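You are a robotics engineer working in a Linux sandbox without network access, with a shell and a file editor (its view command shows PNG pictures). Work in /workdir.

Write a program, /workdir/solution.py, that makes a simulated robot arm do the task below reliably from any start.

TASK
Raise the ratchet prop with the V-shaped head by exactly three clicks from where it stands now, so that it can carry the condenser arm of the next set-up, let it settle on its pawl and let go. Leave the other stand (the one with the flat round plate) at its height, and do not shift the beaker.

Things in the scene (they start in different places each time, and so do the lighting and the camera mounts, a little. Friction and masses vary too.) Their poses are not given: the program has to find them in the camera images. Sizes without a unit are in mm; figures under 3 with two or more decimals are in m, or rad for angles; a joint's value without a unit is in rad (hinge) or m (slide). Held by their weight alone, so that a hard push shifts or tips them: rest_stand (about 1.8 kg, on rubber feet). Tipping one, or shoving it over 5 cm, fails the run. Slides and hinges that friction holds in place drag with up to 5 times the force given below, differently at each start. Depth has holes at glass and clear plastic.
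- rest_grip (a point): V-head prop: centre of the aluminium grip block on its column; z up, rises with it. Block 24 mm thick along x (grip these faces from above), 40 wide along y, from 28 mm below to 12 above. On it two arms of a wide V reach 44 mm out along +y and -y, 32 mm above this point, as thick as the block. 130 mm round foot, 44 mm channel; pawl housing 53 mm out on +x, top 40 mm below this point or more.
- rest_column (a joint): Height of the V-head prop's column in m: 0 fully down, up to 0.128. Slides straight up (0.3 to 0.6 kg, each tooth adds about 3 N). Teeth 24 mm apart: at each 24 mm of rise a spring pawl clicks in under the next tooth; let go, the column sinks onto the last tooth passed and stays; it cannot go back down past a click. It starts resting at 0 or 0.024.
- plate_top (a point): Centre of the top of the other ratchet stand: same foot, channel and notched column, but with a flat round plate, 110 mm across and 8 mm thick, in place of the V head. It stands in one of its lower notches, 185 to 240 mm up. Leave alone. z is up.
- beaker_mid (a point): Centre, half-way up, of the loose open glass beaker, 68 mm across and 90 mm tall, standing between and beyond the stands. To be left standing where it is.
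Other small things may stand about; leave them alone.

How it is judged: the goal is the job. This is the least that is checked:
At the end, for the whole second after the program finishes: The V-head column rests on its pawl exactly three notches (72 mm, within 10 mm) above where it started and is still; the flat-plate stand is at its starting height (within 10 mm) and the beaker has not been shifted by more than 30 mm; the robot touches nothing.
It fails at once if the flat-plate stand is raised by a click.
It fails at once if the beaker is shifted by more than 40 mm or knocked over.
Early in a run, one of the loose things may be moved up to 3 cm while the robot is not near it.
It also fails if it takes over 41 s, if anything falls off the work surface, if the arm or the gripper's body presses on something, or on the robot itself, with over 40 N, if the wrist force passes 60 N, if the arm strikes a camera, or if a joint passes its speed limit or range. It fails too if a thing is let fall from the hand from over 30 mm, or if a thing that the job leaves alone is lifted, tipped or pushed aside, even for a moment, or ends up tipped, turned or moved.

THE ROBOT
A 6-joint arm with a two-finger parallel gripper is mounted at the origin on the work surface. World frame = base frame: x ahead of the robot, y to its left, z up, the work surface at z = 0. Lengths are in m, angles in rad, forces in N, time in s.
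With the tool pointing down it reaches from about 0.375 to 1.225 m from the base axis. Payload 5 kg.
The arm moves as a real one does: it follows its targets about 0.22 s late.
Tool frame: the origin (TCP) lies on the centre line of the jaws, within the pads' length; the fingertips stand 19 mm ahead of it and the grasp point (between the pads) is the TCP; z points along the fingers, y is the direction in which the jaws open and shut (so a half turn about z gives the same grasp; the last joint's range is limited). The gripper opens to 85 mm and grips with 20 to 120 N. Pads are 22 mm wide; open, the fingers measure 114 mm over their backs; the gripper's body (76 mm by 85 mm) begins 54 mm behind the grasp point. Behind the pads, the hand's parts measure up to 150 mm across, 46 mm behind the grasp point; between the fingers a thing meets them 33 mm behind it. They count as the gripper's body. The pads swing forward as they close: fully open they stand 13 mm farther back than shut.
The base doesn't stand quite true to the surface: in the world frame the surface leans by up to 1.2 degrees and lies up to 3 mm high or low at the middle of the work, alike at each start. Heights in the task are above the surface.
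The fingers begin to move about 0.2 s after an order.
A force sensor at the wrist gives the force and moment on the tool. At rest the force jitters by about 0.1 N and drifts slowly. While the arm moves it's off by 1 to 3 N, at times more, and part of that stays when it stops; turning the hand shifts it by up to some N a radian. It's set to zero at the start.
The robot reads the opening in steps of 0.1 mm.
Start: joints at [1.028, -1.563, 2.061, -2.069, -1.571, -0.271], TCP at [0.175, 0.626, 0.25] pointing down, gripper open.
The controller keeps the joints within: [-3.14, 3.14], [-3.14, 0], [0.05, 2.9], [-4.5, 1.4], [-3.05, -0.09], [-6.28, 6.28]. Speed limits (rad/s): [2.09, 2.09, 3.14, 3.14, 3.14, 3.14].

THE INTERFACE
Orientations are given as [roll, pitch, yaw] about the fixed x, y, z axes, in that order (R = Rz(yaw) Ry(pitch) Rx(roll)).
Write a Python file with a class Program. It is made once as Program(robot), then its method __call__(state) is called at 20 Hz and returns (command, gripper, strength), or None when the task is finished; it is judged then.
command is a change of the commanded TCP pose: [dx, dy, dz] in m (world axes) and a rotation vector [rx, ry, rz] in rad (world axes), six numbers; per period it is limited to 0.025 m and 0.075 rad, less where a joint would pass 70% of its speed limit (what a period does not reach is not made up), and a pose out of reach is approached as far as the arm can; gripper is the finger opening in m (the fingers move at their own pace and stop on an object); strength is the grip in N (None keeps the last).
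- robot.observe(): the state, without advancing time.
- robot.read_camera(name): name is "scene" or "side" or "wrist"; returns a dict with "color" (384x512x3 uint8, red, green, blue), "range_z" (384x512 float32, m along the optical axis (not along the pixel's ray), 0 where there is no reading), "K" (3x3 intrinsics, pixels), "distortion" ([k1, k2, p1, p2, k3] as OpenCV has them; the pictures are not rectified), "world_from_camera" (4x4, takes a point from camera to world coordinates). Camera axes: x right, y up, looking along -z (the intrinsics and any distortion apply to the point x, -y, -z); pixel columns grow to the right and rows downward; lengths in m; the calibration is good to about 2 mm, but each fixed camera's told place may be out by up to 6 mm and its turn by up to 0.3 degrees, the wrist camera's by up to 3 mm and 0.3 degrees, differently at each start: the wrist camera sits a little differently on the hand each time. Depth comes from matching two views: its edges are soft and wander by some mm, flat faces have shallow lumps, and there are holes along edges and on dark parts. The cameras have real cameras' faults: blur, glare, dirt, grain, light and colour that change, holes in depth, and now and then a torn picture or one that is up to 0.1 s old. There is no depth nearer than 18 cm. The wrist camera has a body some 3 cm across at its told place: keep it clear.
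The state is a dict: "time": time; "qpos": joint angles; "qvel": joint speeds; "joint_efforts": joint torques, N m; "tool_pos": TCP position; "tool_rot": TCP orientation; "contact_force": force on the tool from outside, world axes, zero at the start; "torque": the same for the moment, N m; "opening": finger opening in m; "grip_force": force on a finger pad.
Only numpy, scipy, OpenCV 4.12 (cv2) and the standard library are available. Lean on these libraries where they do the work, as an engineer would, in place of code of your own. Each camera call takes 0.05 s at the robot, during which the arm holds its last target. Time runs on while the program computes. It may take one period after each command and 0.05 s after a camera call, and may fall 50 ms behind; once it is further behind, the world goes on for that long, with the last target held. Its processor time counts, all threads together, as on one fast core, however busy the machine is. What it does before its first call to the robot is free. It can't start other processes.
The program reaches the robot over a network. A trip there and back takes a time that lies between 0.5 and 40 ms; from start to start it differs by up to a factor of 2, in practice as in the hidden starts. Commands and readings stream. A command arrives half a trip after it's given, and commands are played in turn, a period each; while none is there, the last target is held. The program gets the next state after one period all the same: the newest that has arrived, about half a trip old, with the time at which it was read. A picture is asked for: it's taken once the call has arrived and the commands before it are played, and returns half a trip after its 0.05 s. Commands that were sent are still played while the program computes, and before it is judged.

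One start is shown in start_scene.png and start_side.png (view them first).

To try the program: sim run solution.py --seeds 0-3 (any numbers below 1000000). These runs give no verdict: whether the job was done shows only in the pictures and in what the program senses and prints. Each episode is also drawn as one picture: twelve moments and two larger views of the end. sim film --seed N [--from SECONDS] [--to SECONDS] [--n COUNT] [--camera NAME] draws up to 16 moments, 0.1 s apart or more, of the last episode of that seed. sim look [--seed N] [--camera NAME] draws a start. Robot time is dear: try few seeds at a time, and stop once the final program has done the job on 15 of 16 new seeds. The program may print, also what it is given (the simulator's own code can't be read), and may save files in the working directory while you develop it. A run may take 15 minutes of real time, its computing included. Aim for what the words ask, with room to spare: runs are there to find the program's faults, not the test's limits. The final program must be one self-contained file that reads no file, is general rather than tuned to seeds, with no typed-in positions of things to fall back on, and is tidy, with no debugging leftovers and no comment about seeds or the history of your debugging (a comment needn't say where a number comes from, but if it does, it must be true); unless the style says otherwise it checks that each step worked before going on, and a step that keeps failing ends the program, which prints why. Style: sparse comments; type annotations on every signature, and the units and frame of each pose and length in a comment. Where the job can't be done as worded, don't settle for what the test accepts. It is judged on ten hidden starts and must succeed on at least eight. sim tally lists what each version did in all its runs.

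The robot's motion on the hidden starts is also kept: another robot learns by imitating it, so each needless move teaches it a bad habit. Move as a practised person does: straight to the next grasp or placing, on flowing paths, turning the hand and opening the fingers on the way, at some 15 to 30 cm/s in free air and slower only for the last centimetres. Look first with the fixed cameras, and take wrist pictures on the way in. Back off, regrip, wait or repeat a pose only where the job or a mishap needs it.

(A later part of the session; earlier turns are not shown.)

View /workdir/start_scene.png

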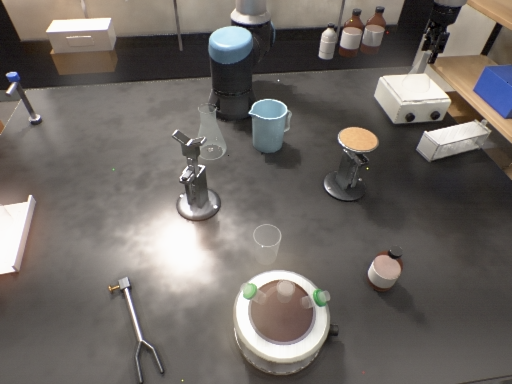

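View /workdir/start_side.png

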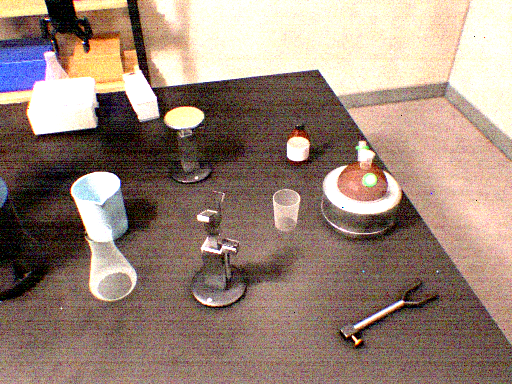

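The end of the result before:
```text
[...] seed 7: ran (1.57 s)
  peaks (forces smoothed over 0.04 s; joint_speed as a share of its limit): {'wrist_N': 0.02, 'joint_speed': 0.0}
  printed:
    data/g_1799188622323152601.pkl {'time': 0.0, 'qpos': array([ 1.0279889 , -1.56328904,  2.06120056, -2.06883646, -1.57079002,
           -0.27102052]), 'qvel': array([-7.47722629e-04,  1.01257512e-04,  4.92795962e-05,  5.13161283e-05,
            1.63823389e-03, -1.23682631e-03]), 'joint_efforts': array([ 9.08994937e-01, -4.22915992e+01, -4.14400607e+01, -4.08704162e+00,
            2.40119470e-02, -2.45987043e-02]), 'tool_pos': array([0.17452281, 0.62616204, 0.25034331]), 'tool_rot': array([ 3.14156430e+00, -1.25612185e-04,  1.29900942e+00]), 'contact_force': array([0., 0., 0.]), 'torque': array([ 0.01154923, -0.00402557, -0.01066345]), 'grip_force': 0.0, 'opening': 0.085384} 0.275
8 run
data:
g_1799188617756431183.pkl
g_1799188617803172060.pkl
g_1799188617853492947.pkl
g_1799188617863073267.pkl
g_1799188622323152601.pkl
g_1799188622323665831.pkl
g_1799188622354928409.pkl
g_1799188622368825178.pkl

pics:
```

```bash
cd /workdir/data; i=0; for t in 617803172060 617863073267 617853492947 617756431183 622354928409 622323665831 622368825178 622323152601; do mv g_1799188$t.pkl s$i.pkl; i=$((i+1)); done; cd ..
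cat > v.py <<'E'
import pickle,numpy as np,cv2
np.set_printoptions(precision=3,suppress=True)
for n in ['scene','side']:
  rows=[]
  for i in range(8):
    d=pickle.load(open(f'data/s{i}.pkl','rb'))
    c=d[n][0]
    if i<2: print(n,c['K'],c['distortion'],c['world_from_camera'],sep='\n')
    z=c['range_z']; dz=cv2.applyColorMap(np.clip((z-0.6)/1.0*255,0,255).astype('u1'),cv2.COLORMAP_TURBO); dz[z==0]=0
    rows.append(np.hstack([c['color'][...,::-1],dz]))
  cv2.imwrite(f'pics/{n}.png',np.vstack([np.hstack(rows[j:j+2]) for j in range(0,8,2)]))
c=d['wrist'][0];print(c['K'],c['distortion'],c['world_from_camera'],sep='\n'); cv2.imwrite('pics/w.png',c['color'][...,::-1])
E
python3 v.py
```

View /workdir/pics/scene.png

View /workdir/pics/side.png

View /workdir/pics/w.png

```text
scene
[[344.504   0.    251.3  ]
 [  0.    344.448 195.58 ]
 [  0.      0.      1.   ]]
[-0.05   0.052 -0.     0.001 -0.015]
[[ 0.16  -0.745  0.648  1.159]
 [ 0.987  0.121 -0.105 -0.09 ]
 [-0.001  0.656  0.754  0.801]
 [ 0.     0.     0.     1.   ]]
scene
[[344.504   0.    251.3  ]
 [  0.    344.448 195.58 ]
 [  0.      0.      1.   ]]
[-0.05   0.052 -0.     0.001 -0.015]
[[ 0.207 -0.718  0.664  1.163]
 [ 0.978  0.15  -0.142 -0.112]
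 [ 0.003  0.679  0.734  0.763]
 [ 0.     0.     0.     1.   ]]
side
[[483.84   0.   248.38]
 [  0.   483.84 198.14]
 [  0.     0.     1.  ]]
[0.018 0.    0.    0.    0.   ]
[[ 0.988  0.08  -0.133  0.442]
 [-0.153  0.643 -0.751 -0.864]
 [ 0.026  0.762  0.647  0.868]
 [ 0.     0.     0.     1.   ]]
side
[[483.84   0.   248.38]
 [  0.   483.84 198.14]
 [  0.     0.     1.  ]]
[0.018 0.    0.    0.    0.   ]
[[ 0.985  0.117 -0.131  0.441]
 [-0.175  0.646 -0.743 -0.849]
 [-0.002  0.754  0.657  0.882]
 [ 0.     0.     0.     1.   ]]
[[215.648   0.    259.948]
 [  0.    230.72  197.676]
 [  0.      0.      1.   ]]
[0. 0. 0. 0. 0.]
[[ 0.963  0.26   0.075  0.216]
 [-0.27   0.925  0.265  0.688]
 [-0.    -0.276  0.961  0.374]
 [ 0.     0.     0.     1.   ]]
```

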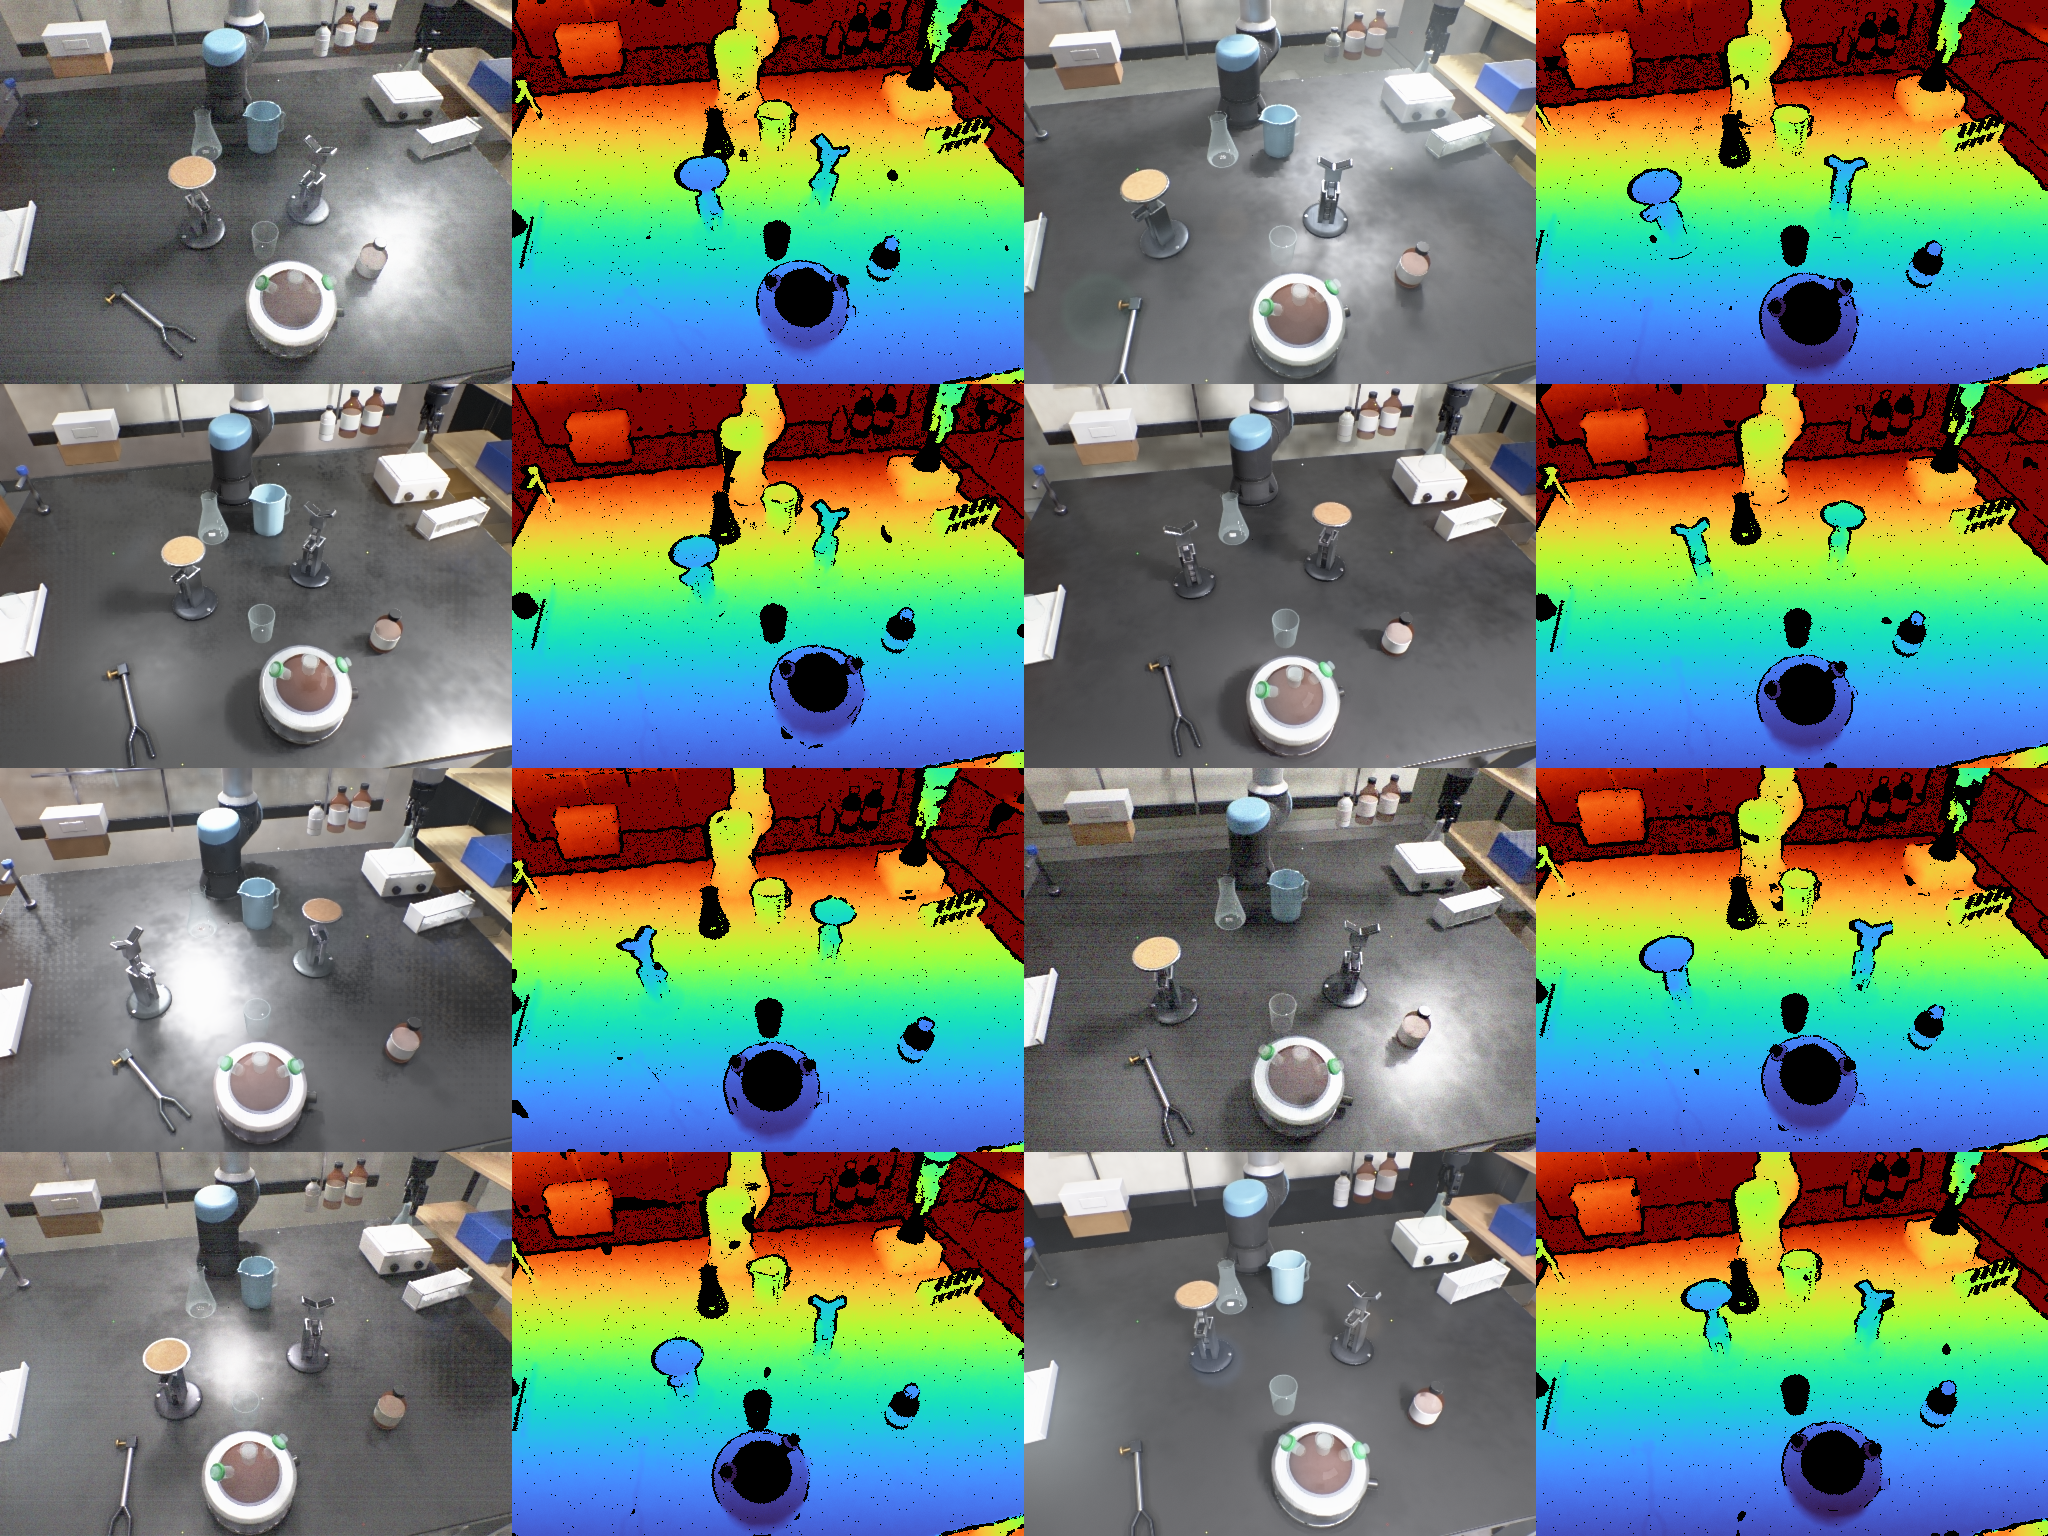

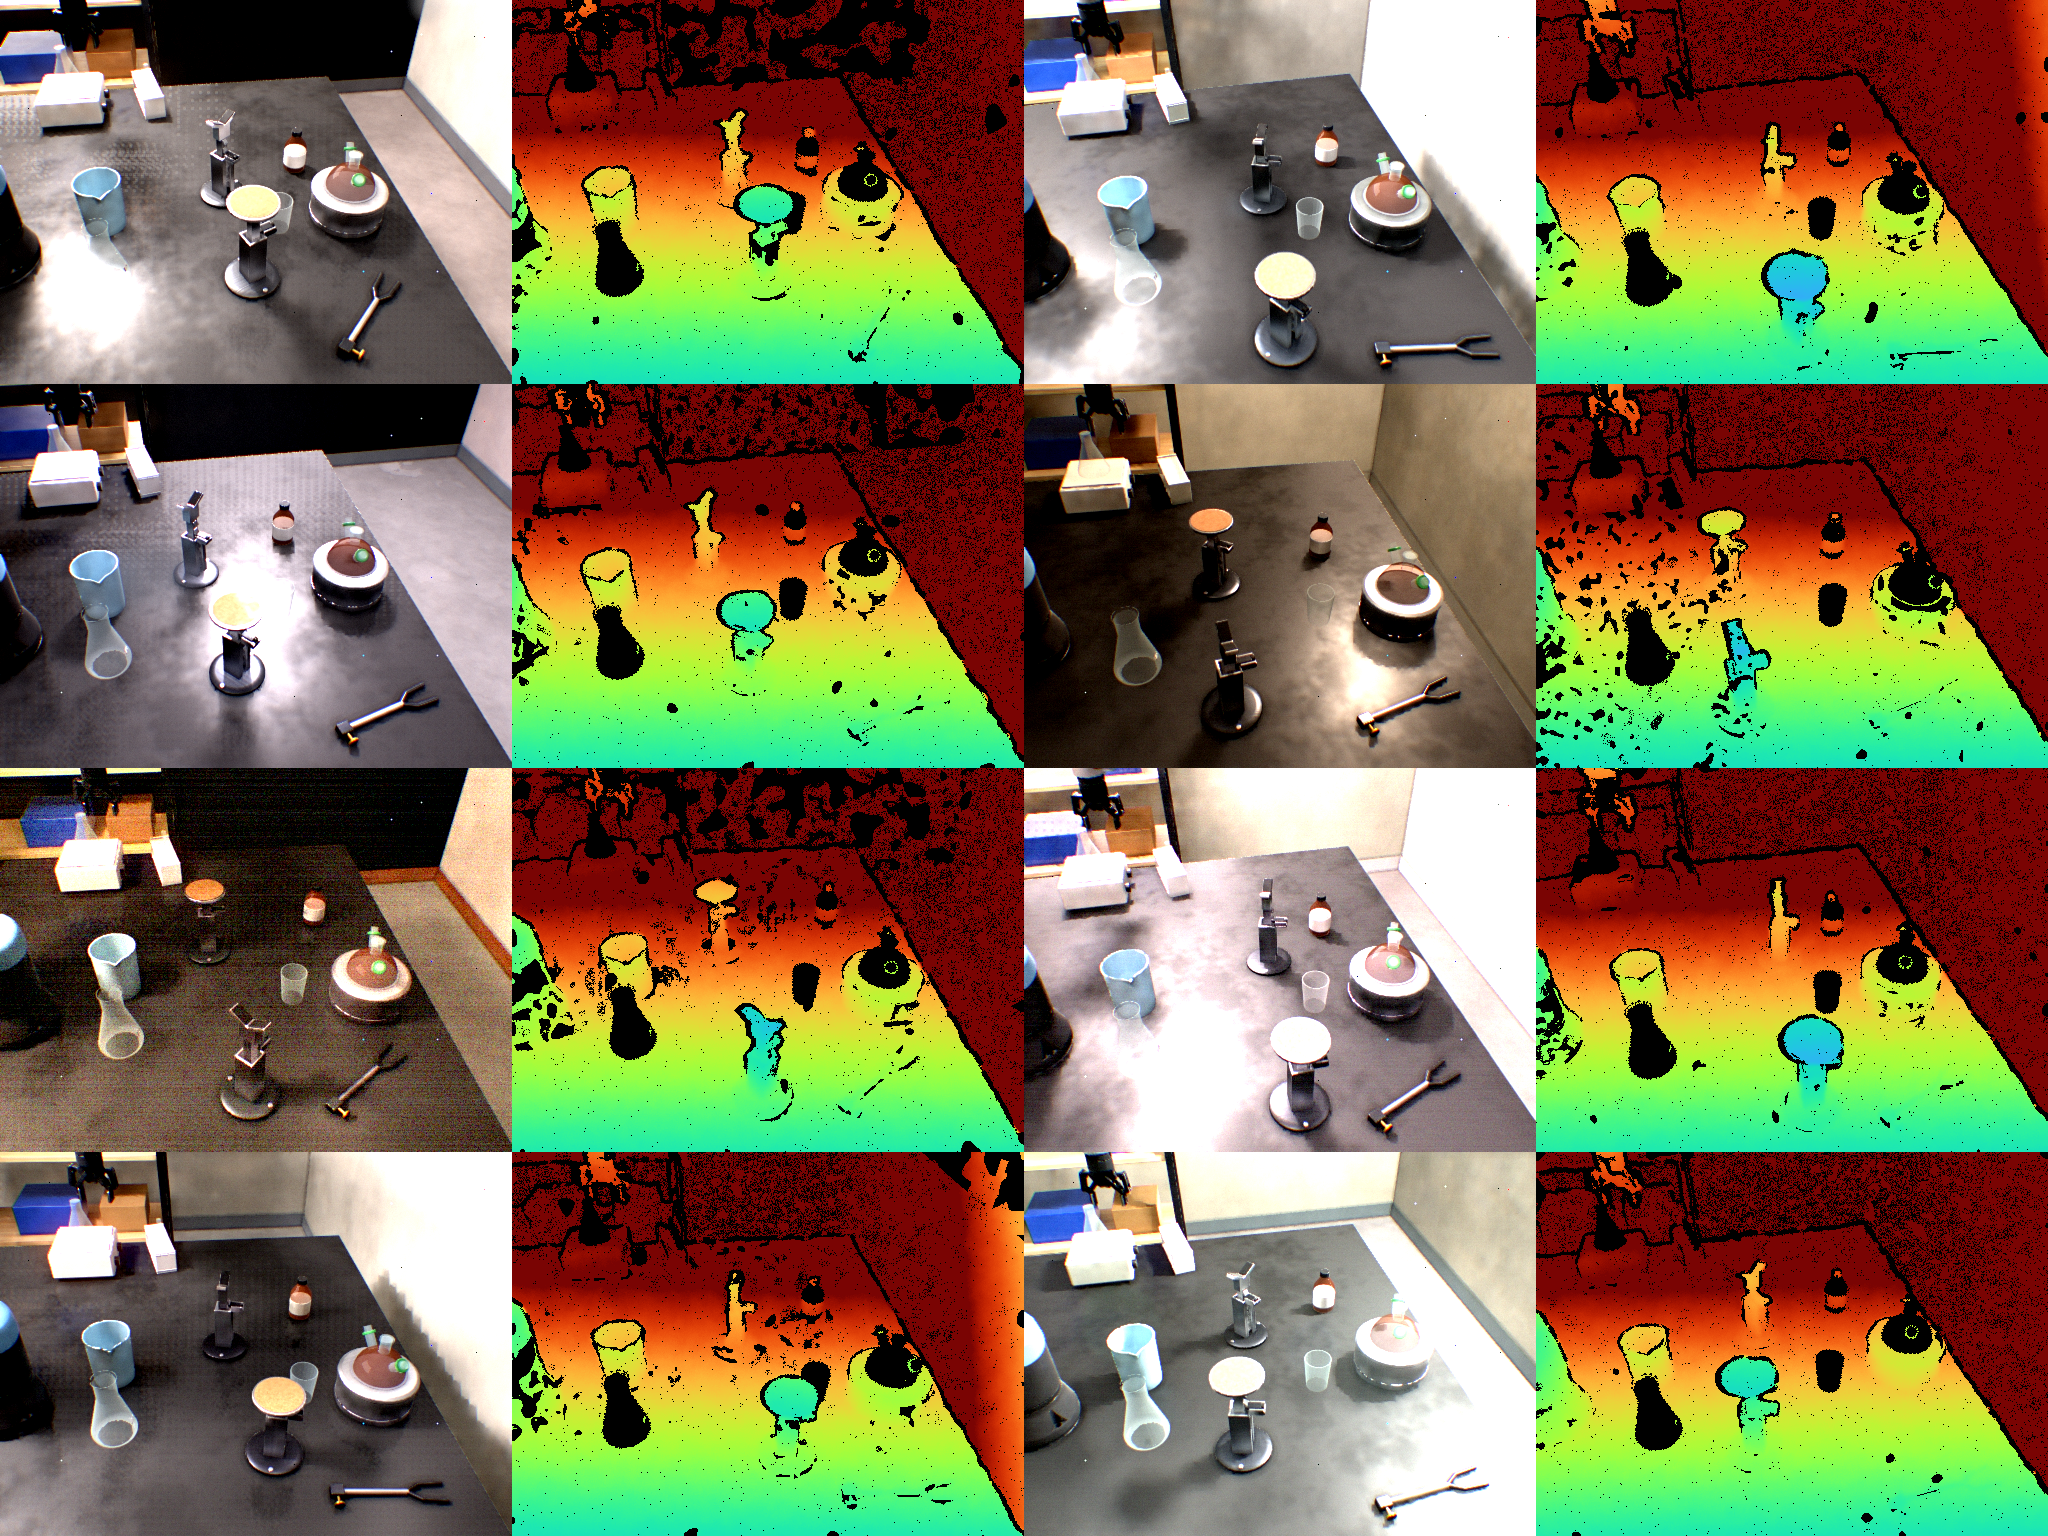

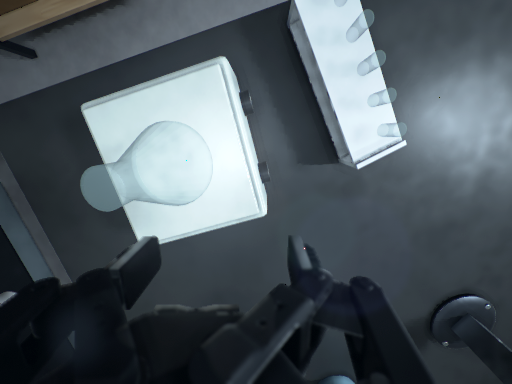

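```bash
cd /workdir; cat > v2.py <<'E'
import pickle,numpy as np,cv2
from scipy import ndimage as ni
np.set_printoptions(precision=4,suppress=True)
def cloud(c):
    z=c['range_z'];v,u=np.nonzero(z>0)
    n=cv2.undistortPoints(np.c_[u,v].astype('f4')[:,None],c['K'],np.array(c['distortion']))[:,0]
    d=z[v,u];P=np.c_[n[:,0]*d,-n[:,1]*d,-d];T=c['world_from_camera']
    return P@T[:3,:3].T+T[:3,3]
rows=[];tops=[]
for i in range(8):
    d=pickle.load(open(f'data/s{i}.pkl','rb'))
    Ps=[cloud(d[n][0]) for n in ['scene','side']]
    for P in Ps:
        Q=P[(abs(P[:,2])<.03)&(P[:,0]>.2)&(P[:,0]<1)&(abs(P[:,1])<.5)]
        for t in [.02,.008,.004]:
            A=np.c_[Q[:,:2]-[.55,0],np.ones(len(Q))];w=np.linalg.lstsq(A,Q[:,2],rcond=None)[0];r=A@w-Q[:,2];Q=Q[abs(r)<t]
        print(i,w,r.std())
    P=np.vstack(Ps);P=P[np.argsort(P[:,2])]
    im=np.zeros((400,500),'f4');u=((P[:,1]+1)/.004).astype(int);v=((P[:,0]+.3)/.004).astype(int);m=(u>=0)&(u<500)&(v>=0)&(v<400)
    im[v[m],u[m]]=P[m,2]+.02
    tops.append(cv2.applyColorMap(np.clip(im/.35*255,0,255).astype('u1'),cv2.COLORMAP_TURBO))
    Q=P[(P[:,2]>.15)&(P[:,0]>.38)&(P[:,0]<.7)&(abs(P[:,1])<.45)&((P[:,1]>0)!=(i in(3,4)))]
    c=np.median(Q,0);print('  c',c,np.percentile(Q[:,2],99))
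    row=[]
    for a,b in[(1,0),(1,2),(0,2)]:
        im=np.zeros((380,260,3),'u1')
        for P,col in zip(Ps,[(0,255,0),(255,128,255)]):
            Q=P[(np.hypot(*(P[:,:2]-c[:2]).T)<.08)&(P[:,2]>(.18 if b==0 else .08))]-[c[0],c[1],.18]
            for q in Q: cv2.circle(im,(int(130+q[a]*2000),int(190-q[b]*2000)),1,col,-1)
        row.append(im)
    for n in ['scene','side']:
        k=d[n][0];p=np.linalg.inv(k['world_from_camera'])@np.r_[c[:2],.14,1];p=k['K']@[p[0],-p[1],-p[2]];p=p[:2]/p[2]
        row.append(cv2.resize(cv2.getRectSubPix(k['color'],(52,152),tuple(p))[...,::-1],(130,380),interpolation=cv2.INTER_CUBIC))
    rows.append(np.hstack(row))
cv2.imwrite('pics/c.png',np.vstack([np.hstack(rows[j:j+2]) for j in range(0,8,2)]))
cv2.imwrite('pics/t.png',np.vstack([np.hstack(tops[j:j+4]) for j in range(0,8,4)]))
E
python3 v2.py
```

View /workdir/pics/c.png

View /workdir/pics/t.png

```text
0 [ 0.0133 -0.0052  0.0015] 0.002329101214254195
0 [ 0.0137 -0.0053 -0.0052] 0.002799611714874813
  c [0.5513 0.1708 0.2144] 0.24853738880594875
1 [ 0.0193 -0.0059 -0.0098] 0.0022407520396726705
1 [ 0.0151 -0.0097 -0.0037] 0.0028946227645100073
  c [0.5889 0.1499 0.1965] 0.2182601994473828
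2 [ 0.0184 -0.0038 -0.0041] 0.0022774824652774953
2 [ 0.0235 -0.0067 -0.0016] 0.0028106880352839997
  c [0.4888 0.1807 0.2155] 0.24218493888470272
3 [ 0.0199 -0.0107 -0.0053] 0.0022377675158347845
3 [ 0.019  -0.0134 -0.0083] 0.0028245452071294507
  c [ 0.4577 -0.2403  0.2015] 0.21958168590384813
4 [ 0.0154 -0.0077  0.0011] 0.0022870970369361266
4 [ 0.0148 -0.006  -0.002 ] 0.0028127411055242756
  c [ 0.5411 -0.2741  0.2242] 0.25012404177529923
5 [ 0.0157 -0.0109 -0.0003] 0.0022601371479191268
5 [ 0.0186 -0.0058  0.0035] 0.002894673488095035
  c [0.6094 0.1894 0.218 ] 0.2478547498370087
6 [ 0.0197 -0.009   0.0025] 0.002259630613653225
6 [ 0.0227 -0.0085 -0.0031] 0.0028643543926817447
  c [0.542  0.1849 0.1994] 0.22282093753442012
7 [ 0.0149 -0.0081  0.0004] 0.0021943925644959685
7 [ 0.0187 -0.0093 -0.0031] 0.0028132098770411863
  c [0.5307 0.222  0.1954] 0.22307595045616588
```

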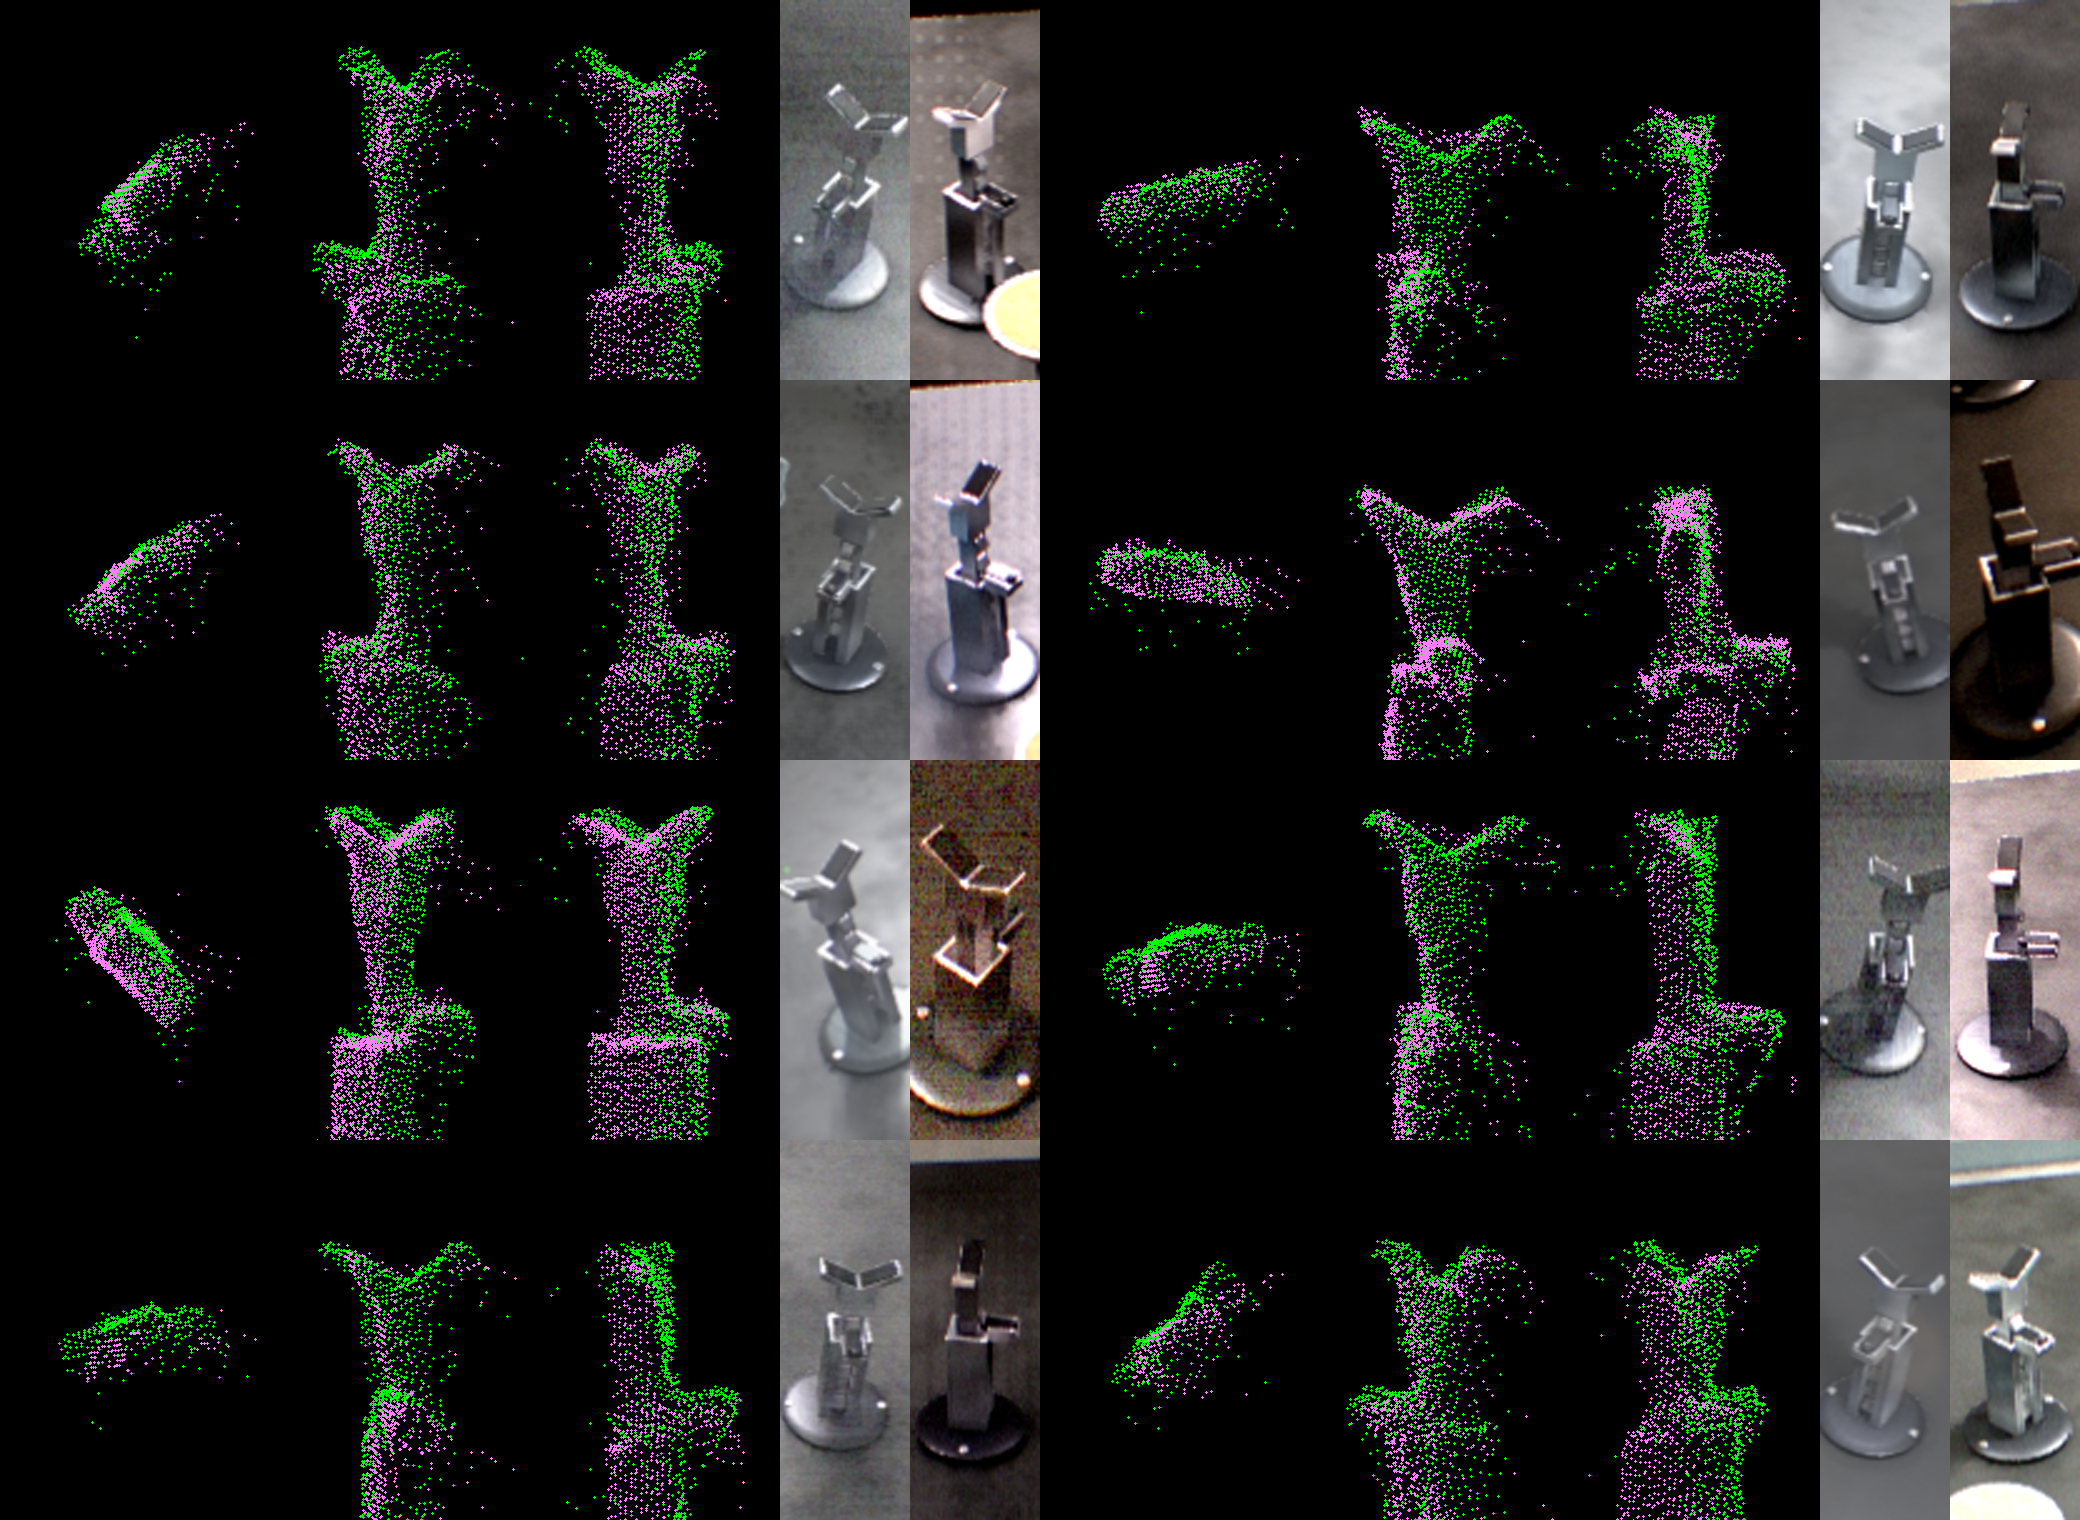

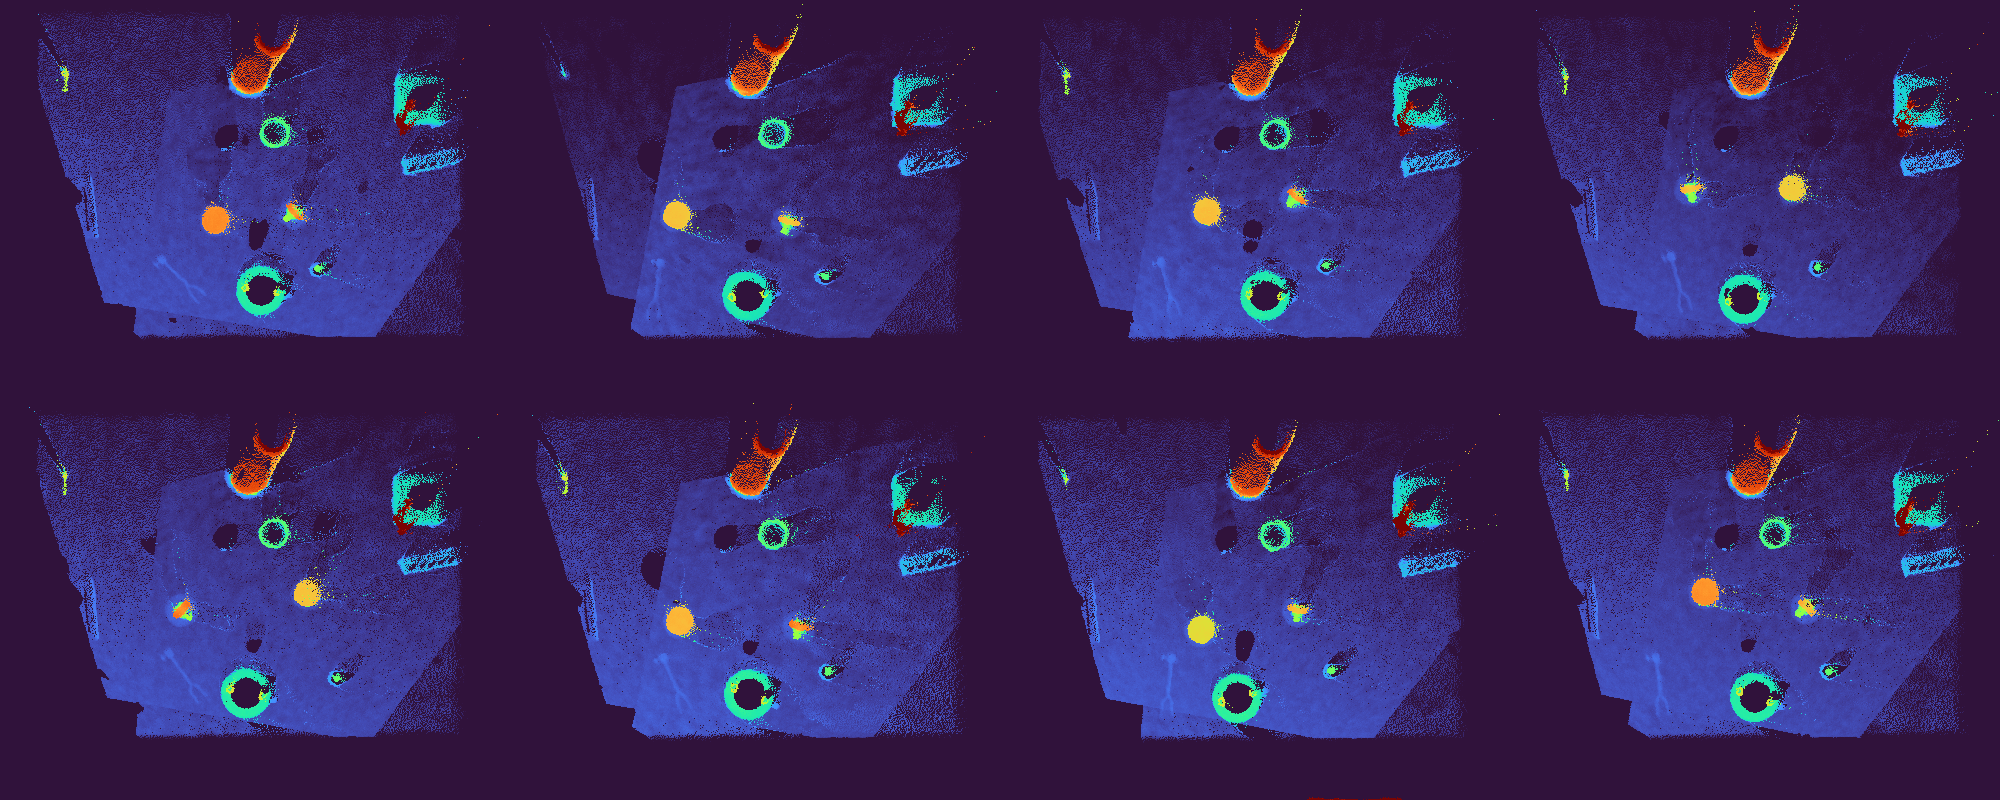

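```bash
cd /workdir; cat > solution.py <<'E'
"""Raise the V-head ratchet prop by three clicks, seat it on its pawl and let go.

Units are m, rad, s and N. Poses are in the world frame unless a comment says otherwise.
The head frame has its origin at the grip point, x across the grip faces and z up the column.
"""
from __future__ import annotations

from dataclasses import dataclass
from typing import Any, Generator, Optional

import cv2
import numpy as np
from scipy import ndimage
from scipy.interpolate import BSpline
from scipy.optimize import least_squares
from scipy.spatial.transform import Rotation

Action = tuple[np.ndarray, float, float]
Steps = Generator[Action, None, None]

PERIOD = 0.05  # s
ARM_LAG = 0.22  # s

# The prop, m in the head frame.
BLOCK_CENTRE = np.array([0.0, 0.0, -0.008])
BLOCK_HALF = np.array([0.012, 0.020, 0.020])
ARM_CENTRE = np.array([0.0, 0.021, 0.018])
ARM_HALF = np.array([0.012, 0.024, 0.004])
ARM_AXES = Rotation.from_euler("x", 0.44).as_matrix()  # slope of the V, rad
HEAD_TOP = 0.032
HEAD_BOTTOM = -0.028

# The ratchet, m along the column.
PITCH = 0.024
CLICKS = 3
OVERSHOOT = 0.009

# Heights of the TCP above the grip point, m along the column.
CRUISE_HEIGHT = 0.16
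RETREAT_HEIGHT = 0.11

FREE_SPEED = 0.28  # m/s
ACCELERATION = 0.6  # m/s^2
JAW_OPEN = 0.066  # m
GRIP_FORCE = 60.0  # N
TRIES = 3


class StepFailed(Exception):
    """A step did not work; the message says why."""


@dataclass
class Head:
    position: np.ndarray  # grip point, m, world
    yaw: float  # rad about the column, from world x; a half turn is the same head
    up: np.ndarray  # unit vector along the column, world

    def axes(self) -> Rotation:
        """World from head."""
        lean = Rotation.from_rotvec(np.cross([0.0, 0.0, 1.0], self.up))
        return lean * Rotation.from_euler("z", self.yaw)

    def local(self, points: np.ndarray) -> np.ndarray:
        """World points to head points, m."""
        return (points - self.position) @ self.axes().as_matrix()

    def grasp(self) -> Rotation:
        """World from tool, with the fingers down the column and the jaws across the block."""
        return self.axes() * Rotation.from_euler("xyz", [np.pi, 0.0, np.pi / 2])


def nearest_yaw(yaw: float, reference: float) -> float:
    """The yaw, give or take half turns, that is nearest the reference; rad."""
    return reference + (yaw - reference + np.pi / 2) % np.pi - np.pi / 2


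def ease(share: float) -> float:
    return 0.5 - 0.5 * np.cos(np.pi * np.clip(share, 0.0, 1.0))


def point_cloud(picture: dict[str, Any], max_jump: float) -> np.ndarray:
    """World points, m, without pixels around which the depth jumps by over max_jump, m."""
    depth = picture["range_z"]
    kernel = np.ones((3, 3), np.uint8)
    jump = cv2.dilate(depth, kernel) - cv2.erode(np.where(depth > 0, depth, np.inf), kernel)
    rows, cols = np.nonzero((depth > 0) & (jump < max_jump))
    if not len(rows):
        return np.empty((0, 3))
    pixels = np.column_stack([cols, rows]).astype(np.float32)[:, None]
    rays = cv2.undistortPoints(pixels, picture["K"], np.asarray(picture["distortion"]))[:, 0]
    z = depth[rows, cols]
    pose = np.asarray(picture["world_from_camera"])
    return np.column_stack([rays[:, 0] * z, -rays[:, 1] * z, -z]) @ pose[:3, :3].T + pose[:3, 3]


def fit_surface(points: np.ndarray) -> Optional[np.ndarray]:
    """[a, b, c] of the work surface z = a x + b y + c; m, world."""
    points = points[::10]
    design = np.column_stack([points[:, :2], np.ones(len(points))])
    plane = np.zeros(3)
    for band in (0.03, 0.012, 0.006):  # m
        near = np.abs(points[:, 2] - design @ plane) < band
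        if near.sum() < 200:
            return None
        plane = np.linalg.lstsq(design[near], points[near, 2], rcond=None)[0]
    return plane


def box_distance(points: np.ndarray, half: np.ndarray) -> np.ndarray:
    """Signed distance to a centred box; m, box frame."""
    excess = np.abs(points) - half
    return np.linalg.norm(np.maximum(excess, 0.0), axis=1) + np.minimum(excess.max(axis=1), 0.0)


def head_distance(points: np.ndarray) -> np.ndarray:
    """Signed distance to the block and its V; m, head frame."""
    folded = np.column_stack([points[:, 0], np.abs(points[:, 1]), points[:, 2]])
    return np.minimum(box_distance(points - BLOCK_CENTRE, BLOCK_HALF),
                      box_distance((folded - ARM_CENTRE) @ ARM_AXES, ARM_HALF))


def fit_head(points: np.ndarray, up: np.ndarray) -> Optional[tuple[float, Head]]:
    """Fit the V head to the top of one thing's points (m, world).

    Returns the share of points explained and the head, or None if the thing is no V head.
    """
    if len(points) < 60:
        return None
    top = np.percentile(points[:, 2], 98)
    points = points[points[:, 2] > top - HEAD_TOP + HEAD_BOTTOM]
    points = points[::1 + len(points) // 700]
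    crown = points[points[:, 2] > top - HEAD_TOP, :2]
    if len(crown) < 30:
        return None
    thin = np.linalg.eigh(np.cov(crown.T))[1][:, 0]

    def residuals(pose: np.ndarray) -> np.ndarray:
        return head_distance(Head(pose[:3], pose[3], up).local(points))

    guess = [*crown.mean(axis=0), top - HEAD_TOP, np.arctan2(thin[1], thin[0])]
    fit = least_squares(residuals, guess, loss="soft_l1", f_scale=0.002,
                        x_scale=[0.01, 0.01, 0.01, 0.3], ftol=1e-3, max_nfev=12)
    head = Head(fit.x[:3], fit.x[3], up)
    explained = np.abs(fit.fun) < 0.005
    along = head.local(points[explained])[:, 1]
    both_arms = min((along > 0.028).sum(), (along < -0.028).sum()) >= 6
    return (explained.mean(), head) if both_arms and explained.mean() > 0.7 else None


def find_head(pictures: list[dict[str, Any]]) -> Optional[Head]:
    """Search everything tall within the arm's reach in the fixed cameras' pictures."""
    planes, clouds = [], []
    for picture in pictures:
        points = point_cloud(picture, 0.03)
        radius = np.hypot(points[:, 0], points[:, 1])
        points = points[(radius > 0.3) & (radius < 1.2)]  # m from the base axis
        plane = fit_surface(points)
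        if plane is not None:
            # Heights above the surface as each camera sees it cancel part of its mounting error.
            points[:, 2] -= points[:, :2] @ plane[:2] + plane[2]
            planes.append(plane)
            clouds.append(points[(points[:, 2] > 0.165) & (points[:, 2] < 0.29)])
    if not planes:
        return None
    plane, points = np.mean(planes, axis=0), np.vstack(clouds)
    points[:, 2] += points[:, :2] @ plane[:2] + plane[2]
    up = np.array([-plane[0], -plane[1], 1.0])
    up /= np.linalg.norm(up)

    cells = tuple(((points[:, :2] + 1.2) / 0.01).astype(int).T)  # 0.01 m grid over the reach
    counts = np.zeros((241, 241), int)
    np.add.at(counts, cells, 1)
    labels, number = ndimage.label(ndimage.binary_dilation(counts >= 3), np.ones((3, 3)))
    owner = labels[cells]
    fits = [fit for label in range(1, number + 1) if (fit := fit_head(points[owner == label], up))]
    return max(fits, key=lambda fit: fit[0])[1] if fits else None


def refine_head(picture: dict[str, Any], expected: Head) -> Optional[Head]:
    """Find the head in a wrist picture, within a few cm of where it is expected."""
    points = point_cloud(picture, 0.012)
    points = points[np.abs(points[:, 2] - expected.position[2] - 0.025) < 0.05]
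    fit = fit_head(points[np.linalg.norm(points[:, :2] - expected.position[:2], axis=1) < 0.1],
                   expected.up)
    if fit is None:
        return None
    return Head(fit[1].position, nearest_yaw(fit[1].yaw, expected.yaw), expected.up)


def median_head(heads: list[Head]) -> Head:
    return Head(np.median([head.position for head in heads], axis=0),
                float(np.median([head.yaw for head in heads])), heads[0].up)


def approach_path(start: np.ndarray, head: Head) -> tuple[np.ndarray, np.ndarray]:
    """An arch from the start down onto the grip point: arc lengths and points; m, world."""
    above = head.position + CRUISE_HEIGHT * head.up
    run = np.append(above[:2] - start[:2], 0.0)
    corner = run * min(0.12 / np.linalg.norm(run), 0.4)
    controls = [start, above - run + corner, above - corner, above,
                head.position + 0.06 * head.up, head.position]
    points = BSpline([0, 0, 0, 1, 2, 3, 4, 4, 4], controls, 2)(np.linspace(0, 4, 400))
    return np.append(0.0, np.cumsum(np.linalg.norm(np.diff(points, axis=0), axis=1))), points


class Program:
    def __init__(self, robot: Any) -> None:
        cv2.setNumThreads(1)
        self.robot = robot
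        self.state = robot.observe()
        # Commanded TCP pose: m, world; world from tool.
        self.position = np.array(self.state["tool_pos"], float)
        self.rotation = Rotation.from_euler("xyz", self.state["tool_rot"])
        self.jaw = JAW_OPEN
        self.steps = self.job()

    def __call__(self, state: dict[str, Any]) -> Optional[Action]:
        self.state = state
        try:
            return next(self.steps, None)
        except StepFailed as failure:
            print(f"Stopped: {failure}.")
            return None

    def job(self) -> Steps:
        self.head = self.survey()
        yield from self.approach()
        yield from self.grip()
        base = self.position.copy()
        yield from self.glide(base + (CLICKS * PITCH + OVERSHOOT) * self.head.up, 0.08)
        for _ in range(8):
            yield self.command(self.position)
        yield from self.glide(base + (CLICKS * PITCH - 0.001) * self.head.up, 0.012)
        for _ in range(10):
            yield self.command(self.position)
        self.jaw = JAW_OPEN
        while self.state["opening"] < 0.045:
            yield self.command(self.position)
        yield from self.glide(self.position + RETREAT_HEIGHT * self.head.up, 0.2)
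        for _ in range(8):
            yield self.command(self.position)
        h = refine_head(self.robot.read_camera("wrist"), Head(base + 0.072 * self.head.up, self.head.yaw, self.head.up))
        print("final", h, h and h.position - base)

    def command(self, position: np.ndarray, rotation: Optional[Rotation] = None) -> Action:
        """One period's order to a TCP pose: m, world; world from tool."""
        rotation = self.rotation if rotation is None else rotation
        change = np.append(position - self.position, (rotation * self.rotation.inv()).as_rotvec())
        self.position, self.rotation = position, rotation
        return change, self.jaw, GRIP_FORCE

    def glide(self, goal: np.ndarray, speed: float) -> Steps:
        """An eased straight move of the TCP to the goal (m, world) at a top speed in m/s."""
        start = self.position
        count = max(4, int(np.ceil(np.pi / 2 * np.linalg.norm(goal - start) / speed / PERIOD)))
        for step in range(1, count + 1):
            yield self.command(start + ease(step / count) * (goal - start))

    def survey(self) -> Head:
        for _ in range(TRIES):
            head = find_head([self.robot.read_camera(name) for name in ("scene", "side")])
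            if head is not None:
                head.yaw = nearest_yaw(head.yaw, self.state["tool_rot"][2] - np.pi / 2)
                return head
        raise StepFailed("the fixed cameras show no V-head prop")

    def approach(self) -> Steps:
        """One sweep onto the block, steered by wrist pictures taken on the way down."""
        planned, first_rotation = self.head, self.rotation
        lengths, points = approach_path(self.position, planned)
        turn = (planned.grasp() * first_rotation.inv()).as_rotvec()
        looks = [0.20, 0.155, 0.115]  # m of path left
        sightings: list[Head] = []
        eased = correction = np.zeros(4)  # shift (m, world) and yaw (rad) from the plan
        left, speed = lengths[-1], 0.0
        while left > 0:
            if looks and left < looks[0]:
                looks.pop(0)
                seen = refine_head(self.robot.read_camera("wrist"), planned)
                print("seen", seen and (seen.position - planned.position, seen.yaw - planned.yaw))
                if seen is not None:
                    sightings.append(seen)
                    self.head = median_head(sightings)
            limit = np.interp(left, [0.0, 0.02, 0.06, 0.18, 0.30], [0.02, 0.08, 0.14, 0.16, FREE_SPEED])
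            speed = min(speed + ACCELERATION * PERIOD, limit)
            left = max(left - speed * PERIOD, 0.0)
            done = lengths[-1] - left
            wanted = np.append(self.head.position - planned.position, self.head.yaw - planned.yaw)
            eased = eased + 0.45 * (wanted - eased)
            correction = correction + 0.45 * (eased - correction)
            point = np.array([np.interp(done, lengths, column) for column in points.T])
            rotation = Rotation.from_rotvec(ease(done / (lengths[-1] - 0.2)) * turn) * first_rotation
            yield self.command(point + correction[:3],
                               Rotation.from_rotvec(correction[3] * planned.up) * rotation)

    def grip(self) -> Steps:
        for _ in range(3):
            yield self.command(self.position)
        self.jaw = 0.0
        for _ in range(26):
            yield self.command(self.position)
E
cat > harness.txt <<'E'

import pickle as _pk, time as _tm
np.set_printoptions(precision=4,suppress=True)
_P=Program
class _R:
    def __init__(s,r): s.r=r; s.pics=[]
    def observe(s): return s.r.observe()
    def read_camera(s,n):
        p=s.r.read_camera(n); s.pics.append((n,s.t,p)); return p
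class Program:
    def __init__(s,r):
        s.r=_R(r); s.r.t=0; s.p=_P(s.r); s.log=[]
    def __call__(s,st):
        s.r.t=st['time']
        a=s.p(st); s.log.append((st,a,s.p.position.copy()))
        if a is None:
            f='data/r_%d.pkl'%_tm.time_ns(); h=getattr(s.p,'head',None)
            _pk.dump(dict(log=s.log,pics=s.r.pics,head=h and (h.position,h.yaw,h.up)),open(f,'wb')); print('FILE',f)
        return a
E
cat > go.sh <<'E'
#!/bin/bash
cat ${2:-solution.py} harness.txt > dev.py
sim run dev.py --seeds $1 | tee out.txt | grep -v FILE
awk '/^seed/{s=$2; sub(":","",s)} /FILE/{print "mv",$2,"data/run" s ".pkl"}' out.txt | sh
E
chmod +x go.sh
cat > off.py <<'E'
import pickle,time,solution as S,numpy as np
np.set_printoptions(precision=4,suppress=True)
f=S.fit_head
def g(p,u):
    r=f(p,u)
    if r: print('    cand',len(p),round(r[0],2),end='')
    return r
S.fit_head=g
for i in range(8):
    d=pickle.load(open(f'data/s{i}.pkl','rb'))
    for ps in ([d['scene'][0],d['side'][0]],[d['scene'][1],d['side'][1]],d['scene'][:1],d['side'][:1]):
        t=time.process_time();h=S.find_head(ps);print(' ',i,h and (h.position,round(S.nearest_yaw(h.yaw,0),3),h.up),round(time.process_time()-t,3))
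E
OMP_NUM_THREADS=1 python3 off.py
```

```text
    cand 732 0.97  0 (array([0.5477, 0.1817, 0.2144]), np.float64(-0.766), array([-0.0135,  0.0056,  0.9999])) 0.124
    cand 738 0.94  0 (array([0.5493, 0.1825, 0.2143]), np.float64(-0.821), array([-0.014 ,  0.0054,  0.9999])) 0.115
    cand 377 1.0  0 (array([0.5449, 0.1785, 0.2182]), np.float64(-0.791), array([-0.0132,  0.0051,  0.9999])) 0.07
  0 None 0.035
    cand 580 0.96  1 (array([0.5814, 0.1553, 0.1872]), np.float64(-0.244), array([-0.0172,  0.0079,  0.9998])) 0.11
    cand 535 0.96  1 (array([0.5808, 0.1564, 0.1872]), np.float64(-0.252), array([-0.017 ,  0.0082,  0.9998])) 0.109
    cand 393 0.99  1 (array([0.5814, 0.156 , 0.1849]), np.float64(-0.252), array([-0.0193,  0.0058,  0.9998])) 0.069
    cand 185 0.92  1 (array([0.5834, 0.155 , 0.1887]), np.float64(-0.3), array([-0.0151,  0.0101,  0.9998])) 0.036
    cand 681 0.98  2 (array([0.4841, 0.1894, 0.2123]), np.float64(-0.702), array([-0.0207,  0.0052,  0.9998])) 0.096
    cand 657 0.98  2 (array([0.4836, 0.1877, 0.2111]), np.float64(-0.724), array([-0.0206,  0.0052,  0.9998])) 0.089
    cand 341 0.99  2 (array([0.483 , 0.1885, 0.2112]), np.float64(-0.7), array([-0.0185,  0.0035,  0.9998])) 0.066
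    cand 337 0.97  2 (array([0.485 , 0.1892, 0.2133]), np.float64(-0.732), array([-0.0229,  0.0069,  0.9997])) 0.033
    cand 784 0.94  3 (array([ 0.4529, -0.2368,  0.1888]), np.float64(0.197), array([-0.0192,  0.0119,  0.9997])) 0.106
    cand 727 0.95  3 (array([ 0.4526, -0.2366,  0.1876]), np.float64(0.251), array([-0.0189,  0.0121,  0.9997])) 0.107
    cand 313 0.98  3 (array([ 0.4527, -0.241 ,  0.1892]), np.float64(0.117), array([-0.0196,  0.0106,  0.9998])) 0.08
    cand 470 0.96  3 (array([ 0.4567, -0.2354,  0.188 ]), np.float64(0.127), array([-0.0188,  0.0132,  0.9997])) 0.037
    cand 1165 0.99  4 (array([ 0.5379, -0.2725,  0.2195]), np.float64(0.785), array([-0.0155,  0.0071,  0.9999])) 0.081
    cand 1149 0.98  4 (array([ 0.5375, -0.2717,  0.2186]), np.float64(0.764), array([-0.0151,  0.007 ,  0.9999])) 0.087
    cand 487 0.99  4 (array([ 0.5384, -0.272 ,  0.2216]), np.float64(0.754), array([-0.0159,  0.0078,  0.9998])) 0.06
    cand 675 1.0  4 (array([ 0.5375, -0.2726,  0.2173]), np.float64(0.792), array([-0.0152,  0.0063,  0.9999])) 0.032
    cand 712 0.96  5 (array([0.6052, 0.1989, 0.2183]), np.float64(-0.281), array([-0.0174,  0.0083,  0.9998])) 0.093
    cand 682 0.99  5 (array([0.6057, 0.1993, 0.2186]), np.float64(-0.292), array([-0.0173,  0.0083,  0.9998])) 0.096
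    cand 487 0.99  5 (array([0.6056, 0.1999, 0.2161]), np.float64(-0.291), array([-0.0158,  0.0107,  0.9998])) 0.064
  5 None 0.034
    cand 475 0.95  6 (array([0.5394, 0.1964, 0.1922]), np.float64(-0.297), array([-0.0209,  0.009 ,  0.9997])) 0.104
    cand 453 0.95  6 (array([0.5388, 0.1955, 0.1933]), np.float64(-0.211), array([-0.0207,  0.0091,  0.9997])) 0.09
    cand 331 0.98  6 (array([0.5379, 0.1913, 0.1927]), np.float64(-0.274), array([-0.0199,  0.0088,  0.9998])) 0.071
  6 None 0.037
    cand 598 0.96  7 (array([0.5256, 0.2288, 0.1911]), np.float64(-0.818), array([-0.0165,  0.0084,  0.9998])) 0.103
    cand 578 0.97  7 (array([0.5277, 0.2304, 0.19  ]), np.float64(-0.821), array([-0.0163,  0.0084,  0.9998])) 0.103
    cand 360 0.99  7 (array([0.5288, 0.2309, 0.1926]), np.float64(-0.799), array([-0.0146,  0.0079,  0.9999])) 0.073
  7 None 0.036
```

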